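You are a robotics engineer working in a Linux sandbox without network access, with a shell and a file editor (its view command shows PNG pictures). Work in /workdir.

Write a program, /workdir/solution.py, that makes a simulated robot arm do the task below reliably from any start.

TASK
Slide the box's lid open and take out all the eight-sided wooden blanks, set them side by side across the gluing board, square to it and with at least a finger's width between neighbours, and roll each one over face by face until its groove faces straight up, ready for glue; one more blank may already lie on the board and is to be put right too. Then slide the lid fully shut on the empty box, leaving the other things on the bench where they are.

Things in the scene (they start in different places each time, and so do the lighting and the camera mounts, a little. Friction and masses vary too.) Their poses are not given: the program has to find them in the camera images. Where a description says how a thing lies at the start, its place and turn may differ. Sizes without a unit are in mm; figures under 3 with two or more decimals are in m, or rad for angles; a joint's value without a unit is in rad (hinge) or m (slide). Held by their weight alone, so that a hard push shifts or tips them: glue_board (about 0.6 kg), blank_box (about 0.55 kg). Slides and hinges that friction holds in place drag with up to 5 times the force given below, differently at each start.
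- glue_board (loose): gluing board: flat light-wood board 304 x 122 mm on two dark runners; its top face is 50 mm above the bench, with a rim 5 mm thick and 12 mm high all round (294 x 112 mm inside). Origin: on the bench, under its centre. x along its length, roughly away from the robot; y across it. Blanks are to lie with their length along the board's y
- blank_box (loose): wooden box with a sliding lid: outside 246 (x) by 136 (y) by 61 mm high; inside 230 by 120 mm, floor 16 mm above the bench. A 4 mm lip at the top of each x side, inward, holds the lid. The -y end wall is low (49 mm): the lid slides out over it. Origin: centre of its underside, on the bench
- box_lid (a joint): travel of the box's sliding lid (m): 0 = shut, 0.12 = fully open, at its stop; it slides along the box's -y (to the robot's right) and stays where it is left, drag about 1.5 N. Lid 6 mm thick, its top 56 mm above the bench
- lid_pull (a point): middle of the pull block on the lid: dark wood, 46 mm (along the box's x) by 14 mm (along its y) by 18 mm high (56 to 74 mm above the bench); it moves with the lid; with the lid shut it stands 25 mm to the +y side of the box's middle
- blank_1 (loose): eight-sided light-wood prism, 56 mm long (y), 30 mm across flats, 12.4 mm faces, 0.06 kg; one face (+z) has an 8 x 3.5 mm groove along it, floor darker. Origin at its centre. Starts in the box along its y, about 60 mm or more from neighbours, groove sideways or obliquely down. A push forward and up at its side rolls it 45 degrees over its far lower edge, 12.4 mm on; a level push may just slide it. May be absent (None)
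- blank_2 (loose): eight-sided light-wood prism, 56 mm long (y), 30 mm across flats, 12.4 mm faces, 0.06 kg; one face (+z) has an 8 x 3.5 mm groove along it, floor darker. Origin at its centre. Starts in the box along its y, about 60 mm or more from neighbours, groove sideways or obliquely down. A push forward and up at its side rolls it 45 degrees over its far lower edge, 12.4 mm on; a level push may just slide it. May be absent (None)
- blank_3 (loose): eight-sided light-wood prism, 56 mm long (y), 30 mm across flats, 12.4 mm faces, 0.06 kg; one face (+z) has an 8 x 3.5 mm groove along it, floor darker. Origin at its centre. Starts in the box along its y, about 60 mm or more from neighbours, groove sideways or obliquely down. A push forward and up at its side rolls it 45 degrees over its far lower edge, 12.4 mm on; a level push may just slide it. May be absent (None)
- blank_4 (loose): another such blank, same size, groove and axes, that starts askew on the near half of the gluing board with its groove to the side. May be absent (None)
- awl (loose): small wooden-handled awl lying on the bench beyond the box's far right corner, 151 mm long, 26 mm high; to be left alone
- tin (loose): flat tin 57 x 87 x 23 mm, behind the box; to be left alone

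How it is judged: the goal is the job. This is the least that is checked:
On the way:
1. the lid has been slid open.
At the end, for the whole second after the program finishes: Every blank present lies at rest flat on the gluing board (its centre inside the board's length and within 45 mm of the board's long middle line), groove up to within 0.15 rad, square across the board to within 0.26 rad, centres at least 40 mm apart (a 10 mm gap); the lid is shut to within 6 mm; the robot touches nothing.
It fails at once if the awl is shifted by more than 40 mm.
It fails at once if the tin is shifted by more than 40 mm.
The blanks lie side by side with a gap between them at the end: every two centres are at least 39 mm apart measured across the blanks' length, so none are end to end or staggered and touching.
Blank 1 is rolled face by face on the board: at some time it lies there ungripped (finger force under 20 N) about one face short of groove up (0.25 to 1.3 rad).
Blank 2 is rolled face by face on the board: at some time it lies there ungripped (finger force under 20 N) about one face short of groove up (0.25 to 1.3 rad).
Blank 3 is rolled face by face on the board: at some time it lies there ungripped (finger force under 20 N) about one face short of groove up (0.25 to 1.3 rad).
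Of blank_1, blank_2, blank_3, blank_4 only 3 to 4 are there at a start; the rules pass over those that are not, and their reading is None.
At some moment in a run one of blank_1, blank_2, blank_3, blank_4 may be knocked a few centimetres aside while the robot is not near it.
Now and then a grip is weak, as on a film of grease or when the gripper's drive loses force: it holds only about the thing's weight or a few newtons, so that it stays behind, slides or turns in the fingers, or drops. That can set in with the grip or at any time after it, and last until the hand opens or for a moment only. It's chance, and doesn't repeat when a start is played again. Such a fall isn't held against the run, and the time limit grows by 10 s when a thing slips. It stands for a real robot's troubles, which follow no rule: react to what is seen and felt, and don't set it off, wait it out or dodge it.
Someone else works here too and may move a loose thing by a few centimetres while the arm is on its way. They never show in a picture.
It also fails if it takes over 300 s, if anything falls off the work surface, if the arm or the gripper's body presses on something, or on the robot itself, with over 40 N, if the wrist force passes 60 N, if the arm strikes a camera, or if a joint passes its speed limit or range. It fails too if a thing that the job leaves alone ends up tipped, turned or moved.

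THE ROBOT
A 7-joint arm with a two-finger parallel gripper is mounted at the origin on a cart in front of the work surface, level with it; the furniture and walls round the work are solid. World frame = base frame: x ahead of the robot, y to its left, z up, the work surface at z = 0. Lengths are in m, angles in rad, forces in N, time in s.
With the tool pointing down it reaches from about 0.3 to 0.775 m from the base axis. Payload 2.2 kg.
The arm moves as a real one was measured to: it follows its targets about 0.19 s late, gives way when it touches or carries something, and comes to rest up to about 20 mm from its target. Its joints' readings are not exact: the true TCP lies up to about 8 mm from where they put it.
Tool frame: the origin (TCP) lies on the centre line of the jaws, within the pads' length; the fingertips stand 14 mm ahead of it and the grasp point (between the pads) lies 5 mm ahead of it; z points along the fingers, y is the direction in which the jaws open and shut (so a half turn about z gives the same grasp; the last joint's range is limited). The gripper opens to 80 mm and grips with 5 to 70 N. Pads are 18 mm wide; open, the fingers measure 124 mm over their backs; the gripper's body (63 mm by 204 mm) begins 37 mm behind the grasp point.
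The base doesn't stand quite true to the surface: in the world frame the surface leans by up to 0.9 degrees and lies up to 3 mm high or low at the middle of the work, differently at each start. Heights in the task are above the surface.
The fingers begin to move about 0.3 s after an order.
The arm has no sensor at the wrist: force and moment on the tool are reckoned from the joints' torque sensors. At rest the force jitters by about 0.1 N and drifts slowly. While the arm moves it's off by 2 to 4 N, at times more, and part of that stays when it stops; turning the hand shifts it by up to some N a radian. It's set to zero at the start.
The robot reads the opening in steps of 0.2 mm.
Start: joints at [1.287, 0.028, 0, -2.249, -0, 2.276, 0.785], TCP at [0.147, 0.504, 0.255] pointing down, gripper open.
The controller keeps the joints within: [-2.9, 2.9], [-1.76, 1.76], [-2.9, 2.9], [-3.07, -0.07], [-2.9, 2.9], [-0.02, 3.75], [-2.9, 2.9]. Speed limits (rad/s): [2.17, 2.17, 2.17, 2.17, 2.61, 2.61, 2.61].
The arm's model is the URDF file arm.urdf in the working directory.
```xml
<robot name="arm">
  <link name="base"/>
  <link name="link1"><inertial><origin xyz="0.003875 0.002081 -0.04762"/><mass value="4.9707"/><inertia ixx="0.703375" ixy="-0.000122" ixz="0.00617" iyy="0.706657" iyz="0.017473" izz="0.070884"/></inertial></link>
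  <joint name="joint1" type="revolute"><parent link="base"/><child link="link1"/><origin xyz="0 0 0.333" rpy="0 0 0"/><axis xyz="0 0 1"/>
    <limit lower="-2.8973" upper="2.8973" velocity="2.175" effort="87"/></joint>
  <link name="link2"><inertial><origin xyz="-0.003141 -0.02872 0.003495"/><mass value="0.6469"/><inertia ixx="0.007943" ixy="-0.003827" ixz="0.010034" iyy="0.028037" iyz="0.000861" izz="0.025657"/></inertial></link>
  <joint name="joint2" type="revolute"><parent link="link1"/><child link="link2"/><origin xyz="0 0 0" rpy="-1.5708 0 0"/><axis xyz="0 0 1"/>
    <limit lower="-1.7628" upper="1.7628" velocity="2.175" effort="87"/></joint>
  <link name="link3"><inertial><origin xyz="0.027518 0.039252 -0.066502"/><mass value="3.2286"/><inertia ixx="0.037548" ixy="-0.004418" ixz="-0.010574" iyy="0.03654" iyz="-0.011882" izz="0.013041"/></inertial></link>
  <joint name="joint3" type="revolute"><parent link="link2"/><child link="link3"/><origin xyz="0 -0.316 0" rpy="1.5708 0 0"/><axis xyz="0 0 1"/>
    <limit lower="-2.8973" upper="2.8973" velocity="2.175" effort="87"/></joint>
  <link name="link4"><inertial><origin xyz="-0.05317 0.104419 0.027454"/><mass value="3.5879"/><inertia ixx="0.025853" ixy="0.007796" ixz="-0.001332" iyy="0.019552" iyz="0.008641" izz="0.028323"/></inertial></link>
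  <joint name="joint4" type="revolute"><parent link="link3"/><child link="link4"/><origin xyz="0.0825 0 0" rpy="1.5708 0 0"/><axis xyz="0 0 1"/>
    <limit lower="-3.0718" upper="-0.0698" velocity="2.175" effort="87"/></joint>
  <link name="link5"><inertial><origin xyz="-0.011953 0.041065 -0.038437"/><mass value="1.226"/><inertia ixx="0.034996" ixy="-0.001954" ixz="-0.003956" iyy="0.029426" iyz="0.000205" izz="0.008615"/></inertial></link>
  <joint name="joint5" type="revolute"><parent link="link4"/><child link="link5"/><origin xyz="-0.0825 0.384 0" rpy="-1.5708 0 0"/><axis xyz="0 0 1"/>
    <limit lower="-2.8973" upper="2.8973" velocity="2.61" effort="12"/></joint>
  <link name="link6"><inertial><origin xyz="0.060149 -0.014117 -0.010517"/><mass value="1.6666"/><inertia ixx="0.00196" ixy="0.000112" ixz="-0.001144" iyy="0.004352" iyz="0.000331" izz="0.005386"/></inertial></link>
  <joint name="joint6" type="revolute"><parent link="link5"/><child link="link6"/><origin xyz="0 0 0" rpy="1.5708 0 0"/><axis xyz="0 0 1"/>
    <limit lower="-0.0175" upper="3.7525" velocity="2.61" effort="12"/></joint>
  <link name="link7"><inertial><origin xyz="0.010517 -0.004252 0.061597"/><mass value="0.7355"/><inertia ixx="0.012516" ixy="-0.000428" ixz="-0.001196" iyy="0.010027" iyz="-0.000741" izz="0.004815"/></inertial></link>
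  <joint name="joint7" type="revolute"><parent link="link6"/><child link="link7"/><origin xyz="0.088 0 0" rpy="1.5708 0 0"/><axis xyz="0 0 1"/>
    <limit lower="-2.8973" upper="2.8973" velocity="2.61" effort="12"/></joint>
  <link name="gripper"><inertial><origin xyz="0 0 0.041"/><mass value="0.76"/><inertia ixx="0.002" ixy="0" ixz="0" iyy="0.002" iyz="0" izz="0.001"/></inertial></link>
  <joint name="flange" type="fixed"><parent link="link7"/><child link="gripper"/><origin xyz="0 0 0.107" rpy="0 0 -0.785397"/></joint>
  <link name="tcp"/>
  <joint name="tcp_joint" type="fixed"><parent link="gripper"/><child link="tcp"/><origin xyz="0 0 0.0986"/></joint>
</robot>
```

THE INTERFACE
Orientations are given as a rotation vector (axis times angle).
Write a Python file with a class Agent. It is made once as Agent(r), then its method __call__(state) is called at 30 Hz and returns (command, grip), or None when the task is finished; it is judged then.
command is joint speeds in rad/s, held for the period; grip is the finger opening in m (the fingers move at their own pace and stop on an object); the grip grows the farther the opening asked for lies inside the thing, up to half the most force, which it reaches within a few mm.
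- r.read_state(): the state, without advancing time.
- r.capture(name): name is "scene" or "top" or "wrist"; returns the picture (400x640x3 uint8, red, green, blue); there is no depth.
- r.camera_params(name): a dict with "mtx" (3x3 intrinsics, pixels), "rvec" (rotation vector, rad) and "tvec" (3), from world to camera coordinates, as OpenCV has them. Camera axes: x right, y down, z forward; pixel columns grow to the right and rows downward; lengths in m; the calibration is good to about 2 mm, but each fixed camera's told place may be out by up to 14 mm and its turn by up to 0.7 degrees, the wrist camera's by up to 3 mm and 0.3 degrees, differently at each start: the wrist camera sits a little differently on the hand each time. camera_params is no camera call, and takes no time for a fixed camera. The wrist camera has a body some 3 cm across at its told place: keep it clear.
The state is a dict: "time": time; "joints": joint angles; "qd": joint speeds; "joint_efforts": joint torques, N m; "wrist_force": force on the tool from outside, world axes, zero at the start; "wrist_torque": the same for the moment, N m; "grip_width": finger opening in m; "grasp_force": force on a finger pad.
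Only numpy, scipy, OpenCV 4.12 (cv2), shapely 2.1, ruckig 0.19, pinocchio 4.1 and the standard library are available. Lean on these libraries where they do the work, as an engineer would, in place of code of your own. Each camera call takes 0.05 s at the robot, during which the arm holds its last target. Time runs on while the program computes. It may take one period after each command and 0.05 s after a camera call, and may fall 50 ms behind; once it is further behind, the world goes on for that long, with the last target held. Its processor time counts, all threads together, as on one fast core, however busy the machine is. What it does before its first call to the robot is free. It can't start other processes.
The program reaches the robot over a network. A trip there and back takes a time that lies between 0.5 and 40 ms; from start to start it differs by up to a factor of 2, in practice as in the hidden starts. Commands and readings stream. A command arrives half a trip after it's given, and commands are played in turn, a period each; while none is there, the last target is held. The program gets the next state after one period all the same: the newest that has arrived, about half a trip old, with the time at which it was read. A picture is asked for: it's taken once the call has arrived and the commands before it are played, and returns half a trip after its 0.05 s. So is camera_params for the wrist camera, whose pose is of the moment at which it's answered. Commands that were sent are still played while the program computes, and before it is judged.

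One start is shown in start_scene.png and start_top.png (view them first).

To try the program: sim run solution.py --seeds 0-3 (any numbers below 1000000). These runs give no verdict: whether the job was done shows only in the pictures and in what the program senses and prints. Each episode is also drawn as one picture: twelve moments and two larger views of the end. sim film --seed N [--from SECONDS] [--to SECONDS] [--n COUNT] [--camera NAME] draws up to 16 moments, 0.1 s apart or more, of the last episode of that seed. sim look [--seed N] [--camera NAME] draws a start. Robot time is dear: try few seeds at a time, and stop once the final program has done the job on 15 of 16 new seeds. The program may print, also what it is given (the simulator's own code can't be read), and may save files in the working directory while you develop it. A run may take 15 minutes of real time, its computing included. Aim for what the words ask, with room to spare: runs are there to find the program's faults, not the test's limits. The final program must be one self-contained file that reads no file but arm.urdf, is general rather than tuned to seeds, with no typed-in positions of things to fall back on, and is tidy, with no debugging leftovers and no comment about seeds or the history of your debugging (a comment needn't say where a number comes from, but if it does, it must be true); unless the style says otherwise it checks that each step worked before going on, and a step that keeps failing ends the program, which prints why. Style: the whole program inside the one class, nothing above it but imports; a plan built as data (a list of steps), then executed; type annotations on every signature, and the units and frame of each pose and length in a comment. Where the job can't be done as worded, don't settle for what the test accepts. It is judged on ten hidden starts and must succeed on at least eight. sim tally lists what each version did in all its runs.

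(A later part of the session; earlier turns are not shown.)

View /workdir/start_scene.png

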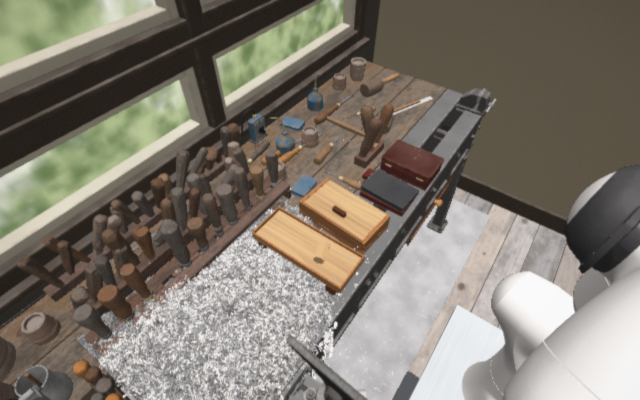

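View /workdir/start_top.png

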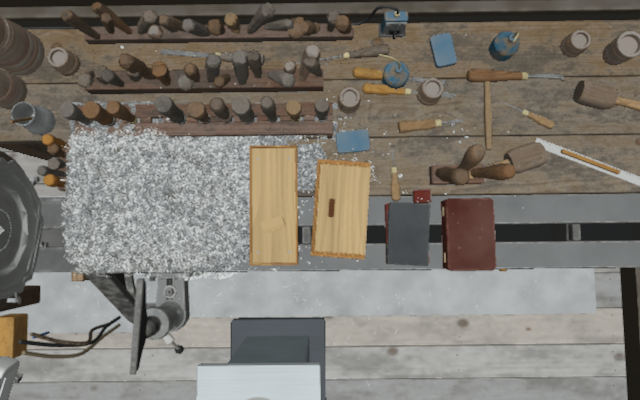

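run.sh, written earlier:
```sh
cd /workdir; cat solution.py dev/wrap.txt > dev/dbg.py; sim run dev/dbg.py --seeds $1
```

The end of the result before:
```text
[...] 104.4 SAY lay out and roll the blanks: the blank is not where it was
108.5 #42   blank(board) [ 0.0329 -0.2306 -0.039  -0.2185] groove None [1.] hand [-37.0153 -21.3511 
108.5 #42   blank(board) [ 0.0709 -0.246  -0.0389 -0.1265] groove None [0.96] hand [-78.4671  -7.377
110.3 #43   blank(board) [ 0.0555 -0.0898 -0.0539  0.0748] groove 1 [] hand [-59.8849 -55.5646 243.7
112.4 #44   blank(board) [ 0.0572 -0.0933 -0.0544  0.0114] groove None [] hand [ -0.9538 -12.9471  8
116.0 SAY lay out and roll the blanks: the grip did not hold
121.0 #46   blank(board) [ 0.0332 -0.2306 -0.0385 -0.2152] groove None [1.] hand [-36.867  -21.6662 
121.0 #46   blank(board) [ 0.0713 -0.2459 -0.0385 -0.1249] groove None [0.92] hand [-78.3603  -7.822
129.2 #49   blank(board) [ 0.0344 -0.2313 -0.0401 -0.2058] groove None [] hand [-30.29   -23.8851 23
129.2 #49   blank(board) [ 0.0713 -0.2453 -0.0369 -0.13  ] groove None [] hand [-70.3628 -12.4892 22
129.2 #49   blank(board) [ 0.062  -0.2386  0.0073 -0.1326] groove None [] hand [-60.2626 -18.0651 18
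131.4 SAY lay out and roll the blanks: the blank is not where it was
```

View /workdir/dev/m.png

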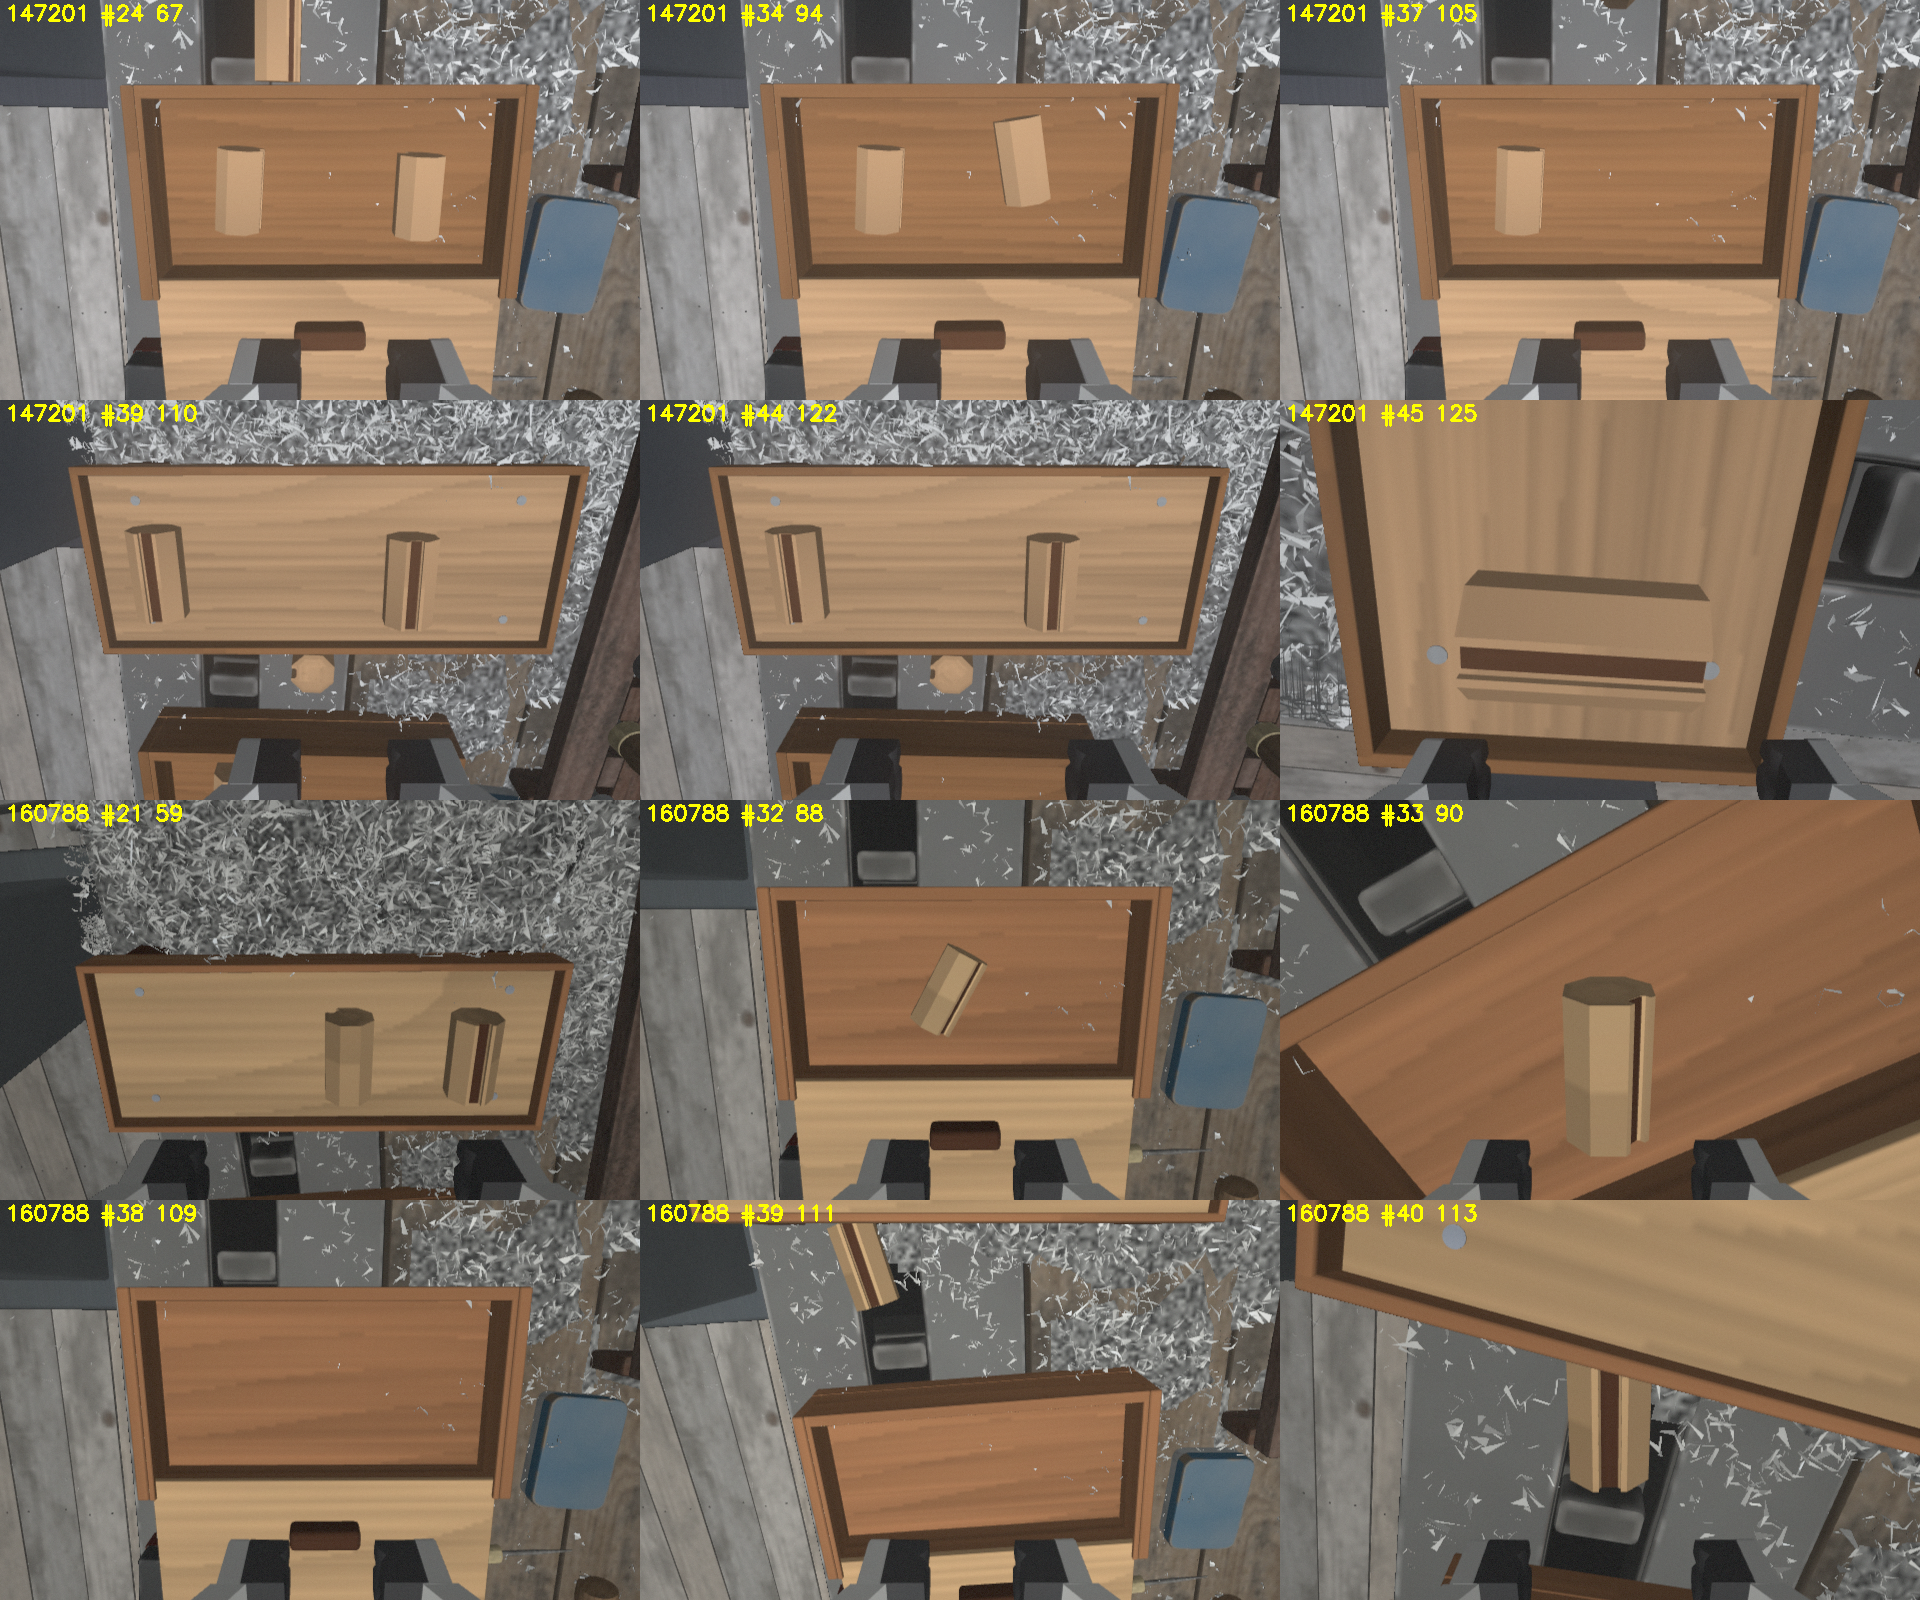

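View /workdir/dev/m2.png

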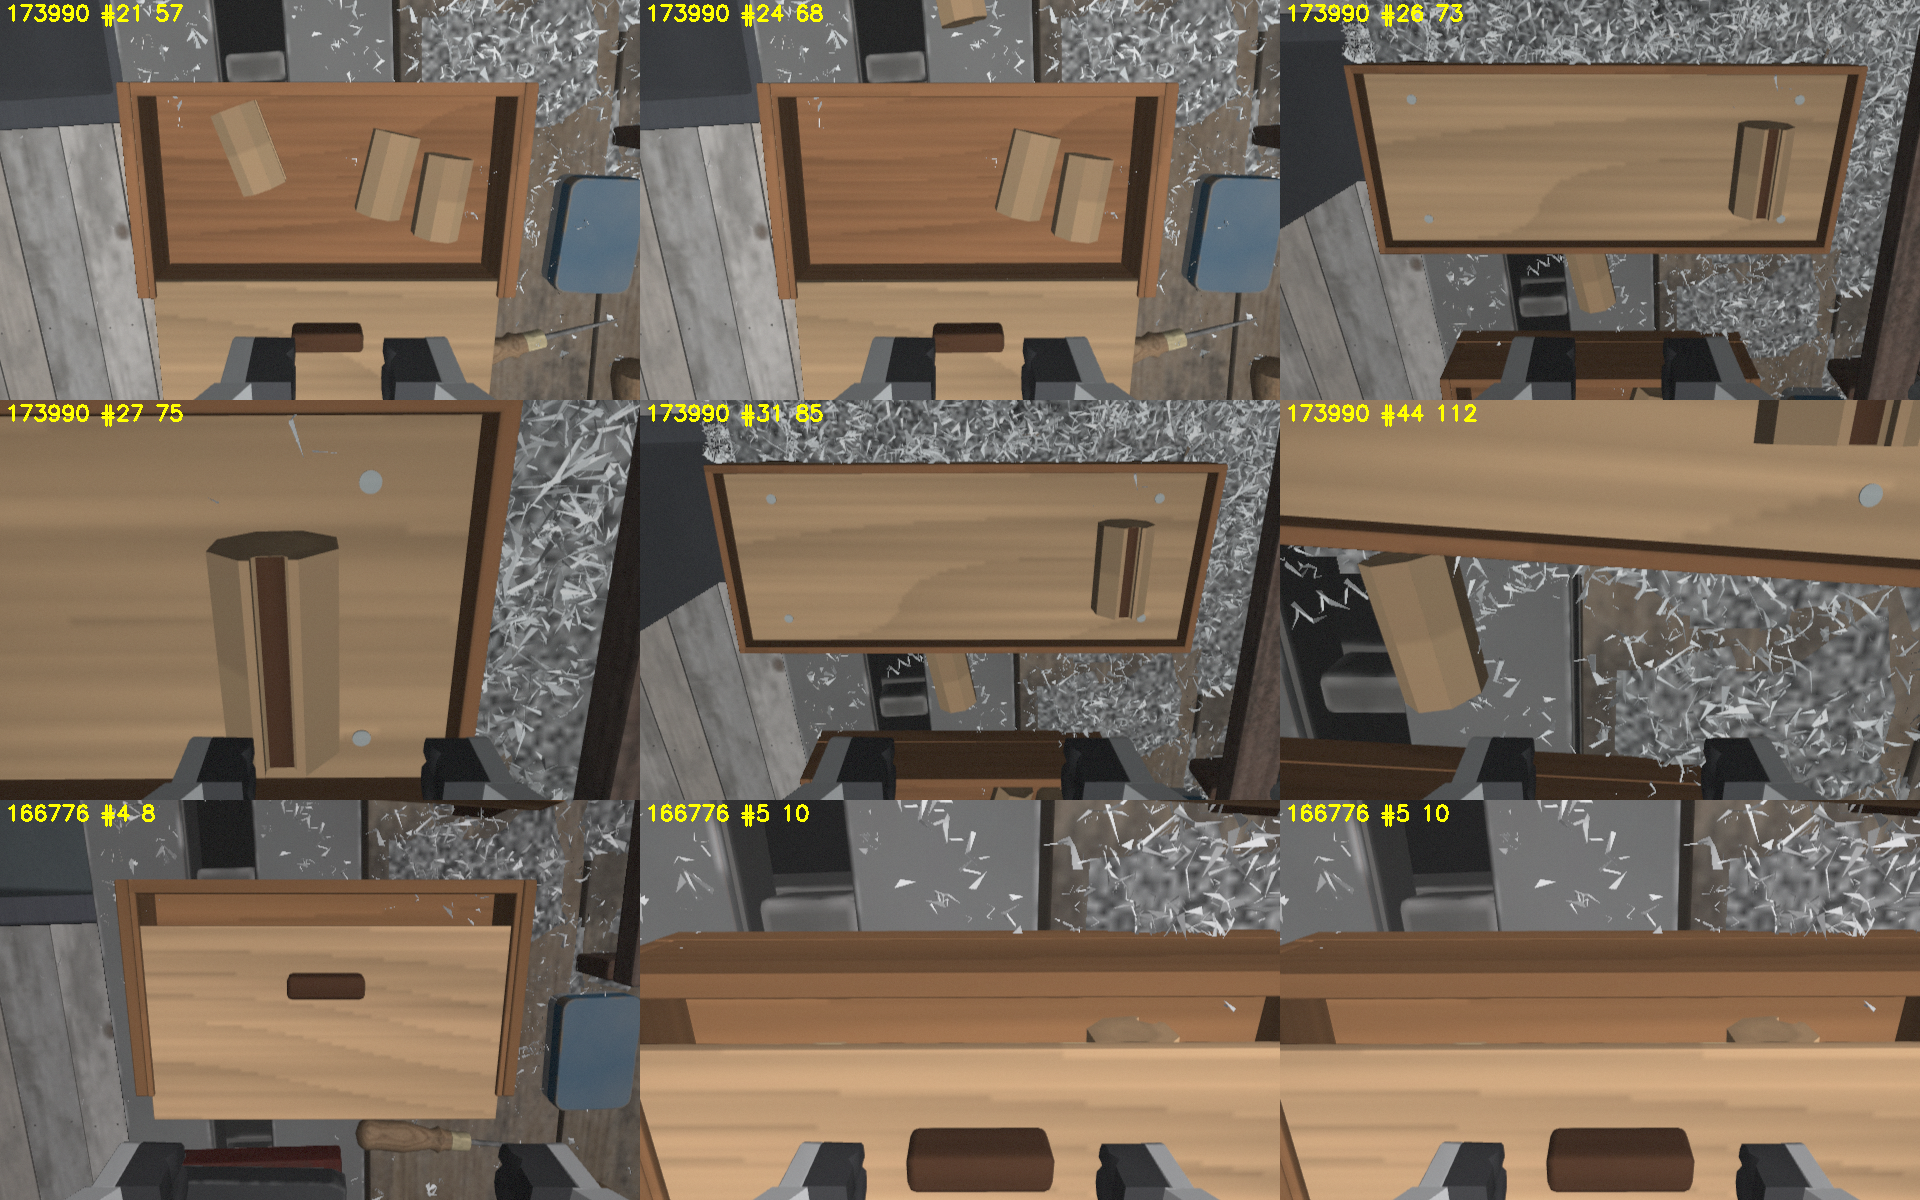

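```bash
cd /workdir && wc solution.py && sed -n 1,520p solution.py
```

```bash
cd /workdir && sed -n 520,1100p solution.py
```

```bash
cd /workdir && ls dev; cat dev/run.sh dev/wrap.txt dev/drop.txt dev/off.py dev/ed.py dev/ev.py dev/t6.py; sim tally
```

```text
 1045  7469 61537 solution.py
"""Open the box, lay its blanks across the gluing board, roll them groove up, shut the box."""
import math
from collections import deque
from collections.abc import Generator, Sequence
from contextlib import suppress
from dataclasses import dataclass, replace
from functools import cache
from itertools import cycle, product
from typing import Any

import cv2
import numpy as np
import pinocchio as pin
import ruckig
import shapely
from scipy.optimize import least_squares, linear_sum_assignment
from scipy.spatial.distance import cdist


class Agent:
    """Lengths are in m, angles in rad, forces in N, times in s; a pose is a 4x4 matrix.

    Frames (z is up in all of them):
      world  the robot's base
      box    on the bench under the box's centre, x along its length
      board  on the board's top face at its centre, x along its length
      blank  on the supporting surface under a blank's centre, y along its length
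      hand   midway between the fingertips, x towards the wrist camera, y along the jaws' travel
    Everything that takes time is a generator that yields once per control period.
    """

    PERIOD = 1 / 30
    SIDE = np.pi / 2        # rad, hand's yaw in a box, board or blank frame with the jaws along its x

    # Blank, m, blank frame.
    RADIUS, HALF_LENGTH, FACE = 0.015, 0.028, 0.01243
    # Box, m, box frame; the lid's and the pull's y are those with the lid shut.
    BOX_HALF, BOX_TOP, BOX_FLOOR, BOX_MOUTH = (0.123, 0.068), 0.061, 0.016, (0.111, 0.060)
    LID_TOP, LID_EDGE, LID_TRAVEL, PULL_Y, PULL_TOP = 0.056, 0.060, 0.120, 0.025, 0.074
    # Board, m, board frame; BOARD_HEIGHT is that of its top face above the bench.
    BOARD_HALF, BOARD_INSIDE, RIM, BOARD_HEIGHT = (0.152, 0.061), (0.147, 0.056), 0.012, 0.050
    ROW = (-0.108, 0.095)   # m, board x: range of blank centres that leaves room for fingers and hand
    CARRY = 0.040           # m, board z of a carried blank's underside
    PITCH = 0.055           # m, between neighbouring centres: a 25 mm gap
    # Hand, m, hand frame.
    FINGER_TIP, FINGER_BASE, PAD_HALF = 0.0145, 0.022, 0.009
    PAD_HEIGHT, BODY_HEIGHT, BODY_HALF = 0.018, 0.046, (0.0315, 0.102)
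    STRADDLE = 0.038        # m, opening while a blank is rolled between the fingers
    PRESS = (32.0, 45.0)    # N, usual and most, down on the lid so that the bench holds the box against its drag

    # The arm's servo as fitted to logged motion: joint and Cartesian springs and dampers
    # (N m/rad, N/m, and the same per unit speed), Coulomb friction (N m), rotor inertia (kg m^2).
    JOINT_K = np.array([40, 30, 50, 25, 35, 25, 10.0])
    JOINT_D = np.array([4.9, 6.4, 5.8, 5.5, 2.9, 2.4, 1.05])
    FLANGE_K = np.array([380, 380, 380, 15.5, 15.5, 15.5])
    FLANGE_D = np.array([38, 38, 38, 2.2, 2.2, 2.2])
    FRICTION = np.array([0.73, 1.1, 0.64, 0.9, 0.73, 0.75, 0.45])
    ROTOR = np.array([0.18, 0.38, 0.23, 0.21, 0.08, 0.1, 0.08])

    @dataclass
    class View:
        """A picture, its channels, and the camera that took it."""
        rgb: np.ndarray
        channels: dict[str, np.ndarray]
        mtx: np.ndarray         # intrinsics, pixels
        pose: np.ndarray        # camera in world, m
        clear: np.ndarray       # 1 at the pixels that may be used

    @dataclass
    class Shape:
        """Short pieces of a thing's edges, in m in its own frame."""
        mid: np.ndarray         # (n, 3) middles
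        half: np.ndarray        # (n, 3) half spans; in a one-channel picture the brighter side is on their left
        faces: np.ndarray       # (n, 2, 3) normals of the faces that meet there, or zero
        channel: str
        contrast: float         # least step in the channel that counts as an edge

    @dataclass(eq=False)
    class Blank:
        """A blank as last seen."""
        pose: np.ndarray        # blank in world, m
        groove: int | None      # faces from straight up to the groove, positive towards the blank's +x
        rolled: bool = False    # it has lain on the board one face short of groove up

    @dataclass
    class Grip:
        """A way to take hold of a blank."""
        hand: np.ndarray        # hand in blank frame, m
        width: float            # m, of the blank between the pads
        opening: float          # m, on the way down
        room: float             # m, least gap between the hand and other things; negative for an overlap
        merit: float

    class Setback(Exception):
        """An attempt went wrong in a way that a fresh look and another attempt may mend."""

    def __init__(self, r: Any) -> None:
        self.robot = r
        self.model = pin.buildModelFromUrdf("arm.urdf")
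        tcp = self.model.frames[self.model.getFrameId("tcp")]
        tips = pin.SE3(np.diag([1.0, -1.0, -1.0]), np.array([0, 0, 0.014]))     # hand in tool frame, m
        self.hand_id = self.model.addFrame(
            pin.Frame("hand", tcp.parentJoint, tcp.placement * tips, pin.FrameType.OP_FRAME))
        self.flange_id = self.model.getFrameId("gripper")
        self.data = self.model.createData()
        self.shapes = self._build_shapes()

        self.otg = ruckig.Ruckig(6, self.PERIOD)
        self.path = ruckig.InputParameter(6)    # hand in world: x, y, z in m, then roll, pitch, yaw in rad
        self.sample = ruckig.OutputParameter(6)
        self.state: dict[str, Any] = {}
        self.wanted: deque[np.ndarray] = deque(maxlen=4)    # rad, latest joint references, newest last
        self.forces: deque[np.ndarray] = deque(maxlen=5)    # N, world: latest forces on the hand
        self.sent = np.zeros(7)                 # rad, joint target that the commands so far add up to
        self.trim = np.zeros(7)                 # N m, integral term
        self.press = 0.0                        # N, along world -z
        self.opening = 0.08                     # m, asked of the fingers

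        self.camera_fix = np.zeros(3)           # m, hand frame: true minus told place of the wrist camera
        self.box, self.board = np.eye(4), np.eye(4)     # in world, m
        self.lid = 0.0                          # m, travel along box -y
        self.lid_press = self.PRESS[0]          # N
        self.lid_stroke = 0.012                 # m, kept short until the box is seen to stay put
        self.on_board: list[Agent.Blank] = []
        self.count = 3                          # blanks known to exist

        # Each step: its name, one round of it, the round's arguments, the most rounds allowed.
        # A round returns None once it sees the step's goal met, otherwise what was still amiss.
        self.plan = [
            ("find the box and the board", self._find_things, (), 3),
            ("calibrate the wrist camera", self._calibrate, (), 3),
            ("slide the lid open", self._slide_lid, (self.LID_TRAVEL, 0.008), 7),
            ("lay out and roll the blanks", self._lay_out, (), 16),
            ("slide the lid shut", self._slide_lid, (0.0, 0.002), 5),
            ("check the row of blanks", self._check_row, (), 8),
        ]
        self.program = self._execute()

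    def __call__(self, state: dict[str, Any]) -> tuple[np.ndarray, float] | None:
        self.state = state
        self.forces.append(state["wrist_force"])
        if not self.wanted:
            self.sent = np.array(state["joints"])
            self.wanted.extend([self.sent.copy()] * 4)
            self._hold_here()
        try:
            next(self.program)
        except StopIteration:
            return None
        return self._servo(), self.opening

    def _execute(self) -> Generator:
        """Run the plan, repeating each step until it is seen to have worked."""
        for name, attempt, arguments, rounds in self.plan:
            for _ in range(rounds):
                try:
                    amiss = yield from attempt(*arguments)
                except self.Setback as setback:
                    amiss = str(setback)
                    self._say(f"{name}: {amiss}")
                if amiss is None:
                    break
            else:
                self._say(f"giving up, could not {name}: {amiss}")
                yield from self._rise(0.2)
                return
            self._say(f"done: {name}")

    def _say(self, text: str) -> None:
        print(f"[{self.state['time']:5.1f} s] {text}")

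    # ------------------------------------------------------------------ steps

    def _find_things(self) -> Generator:
        """Place box and board roughly, as the two wood-coloured rectangles in the top picture."""
        yield
        view = self._capture("top")
        wood = cv2.inRange(cv2.cvtColor(view.rgb, cv2.COLOR_RGB2HSV), (10, 60, 60), (26, 255, 255))
        light = cv2.GaussianBlur(view.rgb[:, :, 0], (3, 3), 0)
        found: dict[str, tuple[float, np.ndarray]] = {}
        for level in range(80, 220, 15):
            mask = cv2.morphologyEx(wood & cv2.inRange(light, level, 255), cv2.MORPH_OPEN, np.ones((7, 7)))
            for outline in cv2.findContours(mask, cv2.RETR_EXTERNAL, cv2.CHAIN_APPROX_SIMPLE)[0]:
                rays = np.c_[outline[:, 0], np.ones(len(outline))] @ np.linalg.inv(view.mtx).T @ view.pose[:3, :3].T
                flat = view.pose[:2, 3] + rays[:, :2] * (self.BOX_TOP - view.pose[2, 3]) / rays[:, 2:]  # m, world
                centre, sides, degrees = cv2.minAreaRect(flat.astype(np.float32))
                yaw = self._wrap(np.radians(degrees) + (np.pi / 2 if sides[0] < sides[1] else 0))
                unfilled = sides[0] * sides[1] - cv2.contourArea(flat.astype(np.float32))
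                for name, half, z in (("box", self.BOX_HALF, 0.0), ("board", self.BOARD_HALF, self.BOARD_HEIGHT)):
                    misfit = abs(max(sides) - 2 * half[0]) + abs(min(sides) - 2 * half[1]) / 2 + unfilled / 0.3
                    if misfit < found.get(name, (0.045,))[0]:
                        found[name] = misfit, self._pose(*centre, z, yaw)
        if len(found) < 2:
            return "the top camera does not show both"
        self.box, self.board = found["box"][1], found["board"][1]
        return None

    def _calibrate(self) -> Generator:
        """Correct the wrist camera's told place from where it sees the fingertips against the lid."""
        yield from self._survey_board()
        yield from self._survey_box()
        yield from self._move(self.box @ self._pose(0, 0.035 - self.lid, self.PULL_TOP + 0.03, self.SIDE))
        view = yield from self._look()
        view.clear[:] = 1
        hand = self._hand()
        seen, support = self._fit(view, self.shapes["fingers"], hand, (0.004, 0.004, 0.004, 0, 0, 0), 24)
        shift = self._within(hand, seen)[:3, 3]     # m, hand frame
        if support < 0.7 or np.linalg.norm(shift) > 0.007:
            return "the fingertips were not made out"
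        self.camera_fix -= shift
        return None

    def _slide_lid(self, goal: float, tolerance: float) -> Generator:
        """Drag the lid towards a travel of goal (m, box -y), pressing beside the edge that stays over the box."""
        yield from self._survey_box()
        if abs(self.lid - goal) <= tolerance:
            return None
        spot = self._pose(0, self.LID_EDGE - self.PAD_HALF - 0.005, self.LID_TOP, self.SIDE)    # hand on the shut lid
        lid = self.box @ self._pose(0, -self.lid, 0)
        self.opening = 0.06
        yield from self._move(lid @ self._pose(0, 0, 0.035) @ spot)
        view = yield from self._look()
        seen, support = self._fit(view, self.shapes["lid"], lid, (0.003, 0.005, 0, 0, 0, 0.01), 20)
        _, shift, turn = self._planar(lid, seen)
        if support < 0.5 or abs(shift) > 0.007 or abs(turn) > 0.03:
            raise self.Setback("the box has been moved")
        end = goal - 0.001 if goal else -0.003      # m of travel: just short of the stop, or just past shut
        stroke, box = np.clip(self.lid - end, -self.lid_stroke, self.lid_stroke), self.box
        yield from self._drag(seen @ spot, seen[:3, 1] * stroke, self.lid_press)
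        yield from self._survey_box()
        if abs(self._planar(box, self.box)[1]) > 0.002 and self.lid_press < self.PRESS[1]:
            self.lid_press = self.PRESS[1]
        else:
            self.lid_stroke = 2 * self.LID_TRAVEL
        miss = abs(self.lid - goal)
        return None if miss <= tolerance else f"the lid stays {miss * 1000:.0f} mm from where it should be"

    def _lay_out(self) -> Generator:
        """One round: put right a blank on the board if any needs it, otherwise fetch the next one."""
        amiss = yield from self._tidy_board()
        if amiss:
            return amiss
        view = yield from self._survey_box()
        if self.lid < self.LID_TRAVEL - 0.012:
            return (yield from self._slide_lid(self.LID_TRAVEL, 0.008)) or "the lid had moved"
        in_box = self._find_blanks(view, self.box @ self._pose(0, 0, self.BOX_FLOOR), (0.103, 0.048))
        self.count = int(np.clip(len(in_box) + len(self.on_board), self.count, 4))
        if len(in_box) + len(self.on_board) < self.count:
            return (yield from self._fetch_stray(in_box))
        if not in_box:
            return None
        blank, grip = self._easiest(in_box, in_box)
        if grip.room < 0:
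            yield from self._draw_clear(blank)
        else:
            yield from self._fetch(blank, grip)
        return "blanks were left in the box"

    def _check_row(self) -> Generator:
        """One round: see that all the blanks lie on the board as they should."""
        amiss = yield from self._tidy_board()
        if not amiss and len(self.on_board) < self.count:
            amiss = yield from self._fetch_stray([])
        return amiss

    # ------------------------------------------------------------------ handling blanks

    def _tidy_board(self) -> Generator:
        """Look the board over and put right one blank that is not as it should be; None if there is none."""
        yield from self._survey_board()
        wrong, crowded = [], []
        for blank in self.on_board:
            x, y, yaw = self._planar(self.board, blank.pose)
            if not blank.rolled or blank.groove != 0 or abs(yaw) > 0.1 or abs(y) > 0.015:
                wrong.append(blank)
            elif any(abs(self._planar(self.board, other.pose)[0] - x) < self.PITCH - 0.007 for other in self._others(blank)):
                crowded.append(blank)
        if not wrong + crowded:
            return None
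        roomy = [blank for blank in crowded if self._free_place(blank, None) is not None]
        yield from self._fetch(*self._easiest(wrong or roomy or crowded, []))
        return "a blank on the board was not right"

    def _fetch_stray(self, in_box: list[Blank]) -> Generator:
        """Look for a missing blank on and beside the box and the board, and put it on the board."""
        for y in (-0.15, 0.0, -0.25, 0.10):     # m, board y of the hand
            view = yield from self._overlook(self.board, y, 0.19)
            for z in (-self.BOARD_HEIGHT, 0.006, -0.022):
                area = self.board @ self._pose(0, y + 0.015, z)
                for blank in self._find_blanks(view, area, (0.19, 0.075), loose=True):
                    if all(np.linalg.norm(blank.pose[:3, 3] - other.pose[:3, 3]) > 0.022 for other in self.on_board + in_box):
                        yield from self._fetch(*self._easiest([blank], in_box), loose=True)
                        return "a blank had fallen"
        raise self.Setback("a blank is missing")

    def _others(self, blank: Blank) -> list[Blank]:
        return [other for other in self.on_board if other is not blank]

    def _fetch(self, blank: Blank, grip: Grip, towards: float | None = None, loose: bool = False) -> Generator:
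        """Take a blank to a free place on the board, near towards (m, board x) if given, and roll it groove up."""
        self.opening = grip.opening
        top = max(self._within(self.board, blank.pose)[2, 3] + 2 * self.RADIUS, self.RIM)       # m, board z
        above = self._pose(0, 0, top + 0.012 - self._within(self.board, blank.pose @ grip.hand)[2, 3])
        yield from self._move(blank.pose @ above @ grip.hand)
        view = yield from self._look()
        seen = self._find_again(view, blank.pose, 0.008, loose)
        blank.pose, blank.groove = seen.pose, blank.groove if seen.groove is None else seen.groove

        if towards is None and self._free_place(blank, None) is None:
            yield from self._make_room(blank)
            return
        yield from self._move(blank.pose @ above @ grip.hand, 0.05)
        yield from self._move(blank.pose @ grip.hand, 0.06, 8)
        held = yield from self._pick_up(blank, grip)
        yield from self._carry(blank, held, towards)
        yield from self._set_down(blank, held, grip.width)
        if grip.width < 2 * self.HALF_LENGTH and self._turns(blank):
            yield from self._roll(blank)

    @staticmethod
    def _turns(blank: Blank) -> int:
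        """Faces to roll towards +x: a guess if the groove is unseen, one if it is up but was never rolled there."""
        return 2 if blank.groove is None else -blank.groove or int(not blank.rolled)

    def _make_room(self, blank: Blank) -> Generator:
        """Move one of the other blanks away from this one, towards its end of the row."""
        xs = {other: self._planar(self.board, other.pose)[0] for other in self._others(blank)}
        middle = self._planar(self.board, blank.pose)[0]
        for way, end in zip((-1, 1), self.ROW):
            packed = end        # m, board x
            for other in sorted((other for other in xs if way * (xs[other] - middle) > 0), key=xs.get, reverse=way > 0):
                place = self._free_place(other, packed)
                if place is not None and way * (place - xs[other]) > 0.007:
                    yield from self._rise(self.board[2, 3] + 0.06)
                    yield from self._fetch(*self._easiest([other], []), towards=packed)
                    return
                packed = xs[other] - way * self.PITCH
        raise self.Setback("there is no room on the board")

    def _draw_clear(self, blank: Blank) -> Generator:
        """Drag a blank that lies too near a wall to be gripped towards the box's middle, fingertips on its top."""
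        x, y, _ = self._planar(self.box, blank.pose)
        shift = np.array([np.clip(x, -0.055, 0.055) - x, -y])       # m, box frame
        shift *= np.clip(np.linalg.norm(shift), 0.012, 0.03) / np.linalg.norm(shift)
        spot = self._pose(0, 0, 2 * self.RADIUS, self._lengthwise(blank))       # hand in blank frame
        self.opening = 0.0
        yield from self._move(blank.pose @ self._pose(0, 0, 0.03) @ spot)
        view = yield from self._look()
        yield from self._drag(self._find_again(view, blank.pose, 0.008).pose @ spot, self.box[:3, :2] @ shift, 7.0)

    def _lengthwise(self, blank: Blank) -> float:
        """Hand's yaw (rad, blank frame) with the jaws along the blank and the last joint well within its range."""
        return np.pi if blank.pose[1, 0] < -0.5 else 0.0

    def _easiest(self, choice: list[Blank], company: list[Blank]) -> tuple[Blank, Grip]:
        """The blank of choice with the best grip, given the box, the board, the blanks on it and company."""
        box_walls = self._footprint(self.box, *self.BOX_HALF).difference(self._footprint(self.box, *self.BOX_MOUTH))
        lid = self.box @ self._pose(0, -self.lid, 0)
        board = self._footprint(self.board, *self.BOARD_HALF)
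        fixtures = [    # outline and top, m, board frame
            (board, 0.0), (board.difference(self._footprint(self.board, *self.BOARD_INSIDE)), self.RIM),
            (box_walls, self.BOX_TOP - self.BOARD_HEIGHT),
            (self._footprint(lid @ self._pose(0, -0.004, 0), self.BOX_MOUTH[0], 0.064), self.LID_TOP - self.BOARD_HEIGHT),
            (self._footprint(lid @ self._pose(0, self.PULL_Y, 0), 0.023, 0.007), self.PULL_TOP - self.BOARD_HEIGHT)]
        options = []
        for blank in choice:
            obstacles = fixtures + [(self._footprint(other.pose, self.RADIUS, self.HALF_LENGTH),
                                     self._within(self.board, other.pose)[2, 3] + 0.024)
                                    for other in company + self.on_board if other is not blank]
            ways = [(2 * self.RADIUS, self.SIDE, along, abs(along) / 6) for along in (0, 0.008, -0.008, 0.016, -0.016)]
            ways.append((2 * self.HALF_LENGTH, self._lengthwise(blank), 0, 0.0035))
            for (width, yaw, along, cost), spare, z in product(ways, (0.012, 0.008, 0.005), (0.008, 0.015, 0.019)):
                if z > 0.015 and yaw == self.SIDE:
                    continue        # the pads would barely reach the side faces
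                hand = self._pose(0, along, z, yaw)
                room = self._clearance(blank.pose @ hand, width + spare, obstacles)
                merit = min(room, 0.003) + min(room, 0) * 3 - cost + spare / 3 - z / 6
                options.append((blank, self.Grip(hand, width, width + spare, room, merit)))
        return options[int(np.argmax([grip.merit for _, grip in options]))]

    def _clearance(self, hand: np.ndarray, opening: float, obstacles: list[tuple[shapely.Geometry, float]]) -> float:
        """Gap (m, negative for an overlap) from the hand (world, m) to obstacles (outline and top, m, board frame)."""
        parts = [(self._footprint(hand, *self.BODY_HALF), self.BODY_HEIGHT)]       # outline, height above the tips
        for side, (thick, rise) in product((-1, 1), ((self.FINGER_TIP, 0), (self.FINGER_BASE, self.PAD_HEIGHT + 0.005))):
            parts.append((self._footprint(hand @ self._pose(0, side * (opening + thick) / 2, 0), self.PAD_HALF, thick / 2), rise))
        tips = self._within(self.board, hand)[2, 3]
        return min((part.distance(outline) - part.intersection(outline).area / (2 * self.PAD_HALF)
                    for (part, rise), (outline, top) in product(parts, obstacles) if tips + rise < top + 0.0015),
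                   default=np.inf)

    def _pick_up(self, blank: Blank, grip: Grip) -> Generator:
        """Close the fingers and lift the blank to carrying height; return the hand's pose in the blank frame (m)."""
        self.opening = grip.width - 0.008
        yield from self._fingers_done()
        held = grip.hand.copy()
        held[2, 3] = self._within(blank.pose, self._hand())[2, 3]
        if abs(self.state["grip_width"] - grip.width) < 0.004 and self._grip_is_firm():
            yield from self._rise(max(self.board[2, 3], blank.pose[2, 3]) + self.CARRY + held[2, 3], 0.006)
            if self._grip_is_firm():
                self.on_board = self._others(blank)
                return held
            if self._is_holding():
                yield from self._lower(blank.pose @ held)
        self.opening = grip.opening
        yield from self._fingers_done()
        raise self.Setback("the grip did not hold")

    def _is_holding(self) -> bool:
        return self.state["grip_width"] > self.opening + 0.004

    def _grip_is_firm(self) -> bool:
        return self._is_holding() and self.state["grasp_force"] > 15

    def _carry(self, blank: Blank, held: np.ndarray, towards: float | None) -> Generator:
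        """Bring the blank (held: hand in its frame, m) over a place on the board that is seen to be free."""
        for _ in range(4):
            x = self._free_place(blank, towards)
            x = self._emptiest_place() if x is None else x
            yield from self._move(self.board @ self._pose(x, 0, self.CARRY) @ held)
            if not self._grip_is_firm():
                break
            view = yield from self._look()
            if not self._place_is_free(self._past_load(view), x):
                yield from self._survey_board()
                continue
            if blank.groove is not None:
                break
            in_hand, support = self._fit_blank(view, self._hand() @ np.linalg.inv(held), False)
            blank.groove = self._read_groove(view, in_hand) if support > 0.6 else None
            if blank.groove is None:
                break
        blank.pose = self.board @ self._pose(x, 0, 0)

    def _set_down(self, blank: Blank, held: np.ndarray, width: float) -> Generator:
        """Lower the blank (held: hand in its frame, m) to its pose and open to a little over its width (m)."""
        if not self._is_holding():
            raise self.Setback("the blank slipped out of the fingers")
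        yield from self._move(blank.pose @ self._pose(0, 0, self.CARRY) @ held)
        level = yield from self._lower(blank.pose @ held)
        kept = self._is_holding()
        self.opening = width + self.STRADDLE - 2 * self.RADIUS
        yield from self._fingers_done()
        self.on_board.append(blank)
        if not (level and kept):
            raise self.Setback("the blank shifted in the fingers")

    def _lower(self, hand: np.ndarray) -> Generator:
        """Go down to a pose (world, m) or until something is touched; return whether it was nearly reached."""
        with suppress(self.Setback):
            yield from self._move(self._pose(0, 0, 0.004) @ hand, 0.08, 6)
            yield from self._move(self._pose(0, 0, -0.0005) @ hand, 0.02, 6)
        yield from self._settle()
        return self._hand()[2, 3] - hand[2, 3] < 0.003

    def _place_is_free(self, view: View, x: float) -> bool:
        """Whether the board still lies as surveyed, with no blank near x (m, board frame)."""
        board, support = self._fit(view, self.shapes["board"], self.board, (0.004, 0.004, 0.001, 0, 0, 0.01), 18)
        if support < 0.4 or np.abs(self._planar(self.board, board)[:2]).max() > 0.008:
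            return False
        near = self._find_blanks(view, self.board @ self._pose(x, 0, 0), (0.05, 0.03), yaws=np.arange(-8, 9) * 0.07)
        return self._lack_of_room(x, 0, near) < 0.007

    def _lack_of_room(self, x: float | np.ndarray, turns: int, others: list[Blank]) -> float | np.ndarray:
        """By how much (m) a blank that rolls turns faces to +x from x (m, board frame) gets too near others or the ends."""
        low, high = x + min(turns, 0) * self.FACE, x + max(turns, 0) * self.FACE
        lack = np.maximum(np.maximum(self.ROW[0] - low, high - self.ROW[1]), 0)
        for other in others:
            centre, _, yaw = self._planar(self.board, other.pose)
            reach = self.PITCH + self.RADIUS * (np.cos(yaw) - 1) + self.HALF_LENGTH * abs(np.sin(yaw))
            lack = np.maximum(lack, np.minimum(centre + reach - low, high - centre + reach))
        return lack

    def _free_place(self, blank: Blank, towards: float | None) -> float | None:
        """Board x (m) with room for the blank's rolls, or failing that for some of them.

        It is the one nearest towards (m, board x) if that is given. Otherwise a blank that is to roll ends as far
        along the row as it can, which keeps the free room in one piece, and any other stays near where it is.
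        """
        turns = self._turns(blank)
        if towards is None:
            towards = np.sign(turns) if turns else self._planar(self.board, blank.pose)[0]
        xs = np.arange(self.ROW[0], self.ROW[1] + 0.0005, 0.001)
        for count in range(abs(turns), 0, -1) or [0]:
            lack = self._lack_of_room(xs, count * np.sign(turns), self._others(blank))
            if lack.min() < 0.003:
                return xs[np.where(lack < 0.003, np.abs(xs - towards) + 3 * lack, np.inf).argmin()]
        return None

    def _emptiest_place(self) -> float:
        """Board x (m) farthest from the blanks on the board."""
        xs = np.arange(self.ROW[0], self.ROW[1], 0.001)
        return xs[self._lack_of_room(xs, 0, self.on_board).argmin()]

    def _roll(self, blank: Blank) -> Generator:
        """Roll the blank that lies between the open fingers until its groove is up.

        A fingertip pushes forward and up, high on its side, where that takes the least friction from the board.
        The camera reads the groove after every face.
        """
        gap = self.STRADDLE / 2 - self.RADIUS
        heights = cycle((0.017, 0.019, 0.015))      # m, blank z of the first contact; the side face ends at 0.021
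        height, before = next(heights), None
        for _ in range(8):
            view = yield from self._look()
            seen = self._find_again(view, blank.pose, 0.012)
            x, _, yaw = self._planar(self.board, seen.pose)
            if seen.groove is None:
                raise self.Setback("the groove could not be made out")
            blank.rolled |= abs(seen.groove) == 1
            if seen.groove == 0 and blank.rolled:
                return
            if seen.groove == before:
                height = next(heights)
            way, before = -np.sign(seen.groove) or 1, seen.groove
            if abs(yaw) > 0.2 or self._lack_of_room(x, way, self._others(blank)) > 0.008:
                raise self.Setback("the blank must be set down afresh before it can roll on")
            start = seen.pose @ self._pose(0, 0, 0, -yaw)
            for push, speed in ((-0.0015, 0.03), (0.0115, 0.02)):       # m past first contact, m/s
                yield from self._move(start @ self._pose(way * (gap + push), 0, height + 0.82 * push, self.SIDE), speed, 8)
            yield from self._wait(0.15)
```

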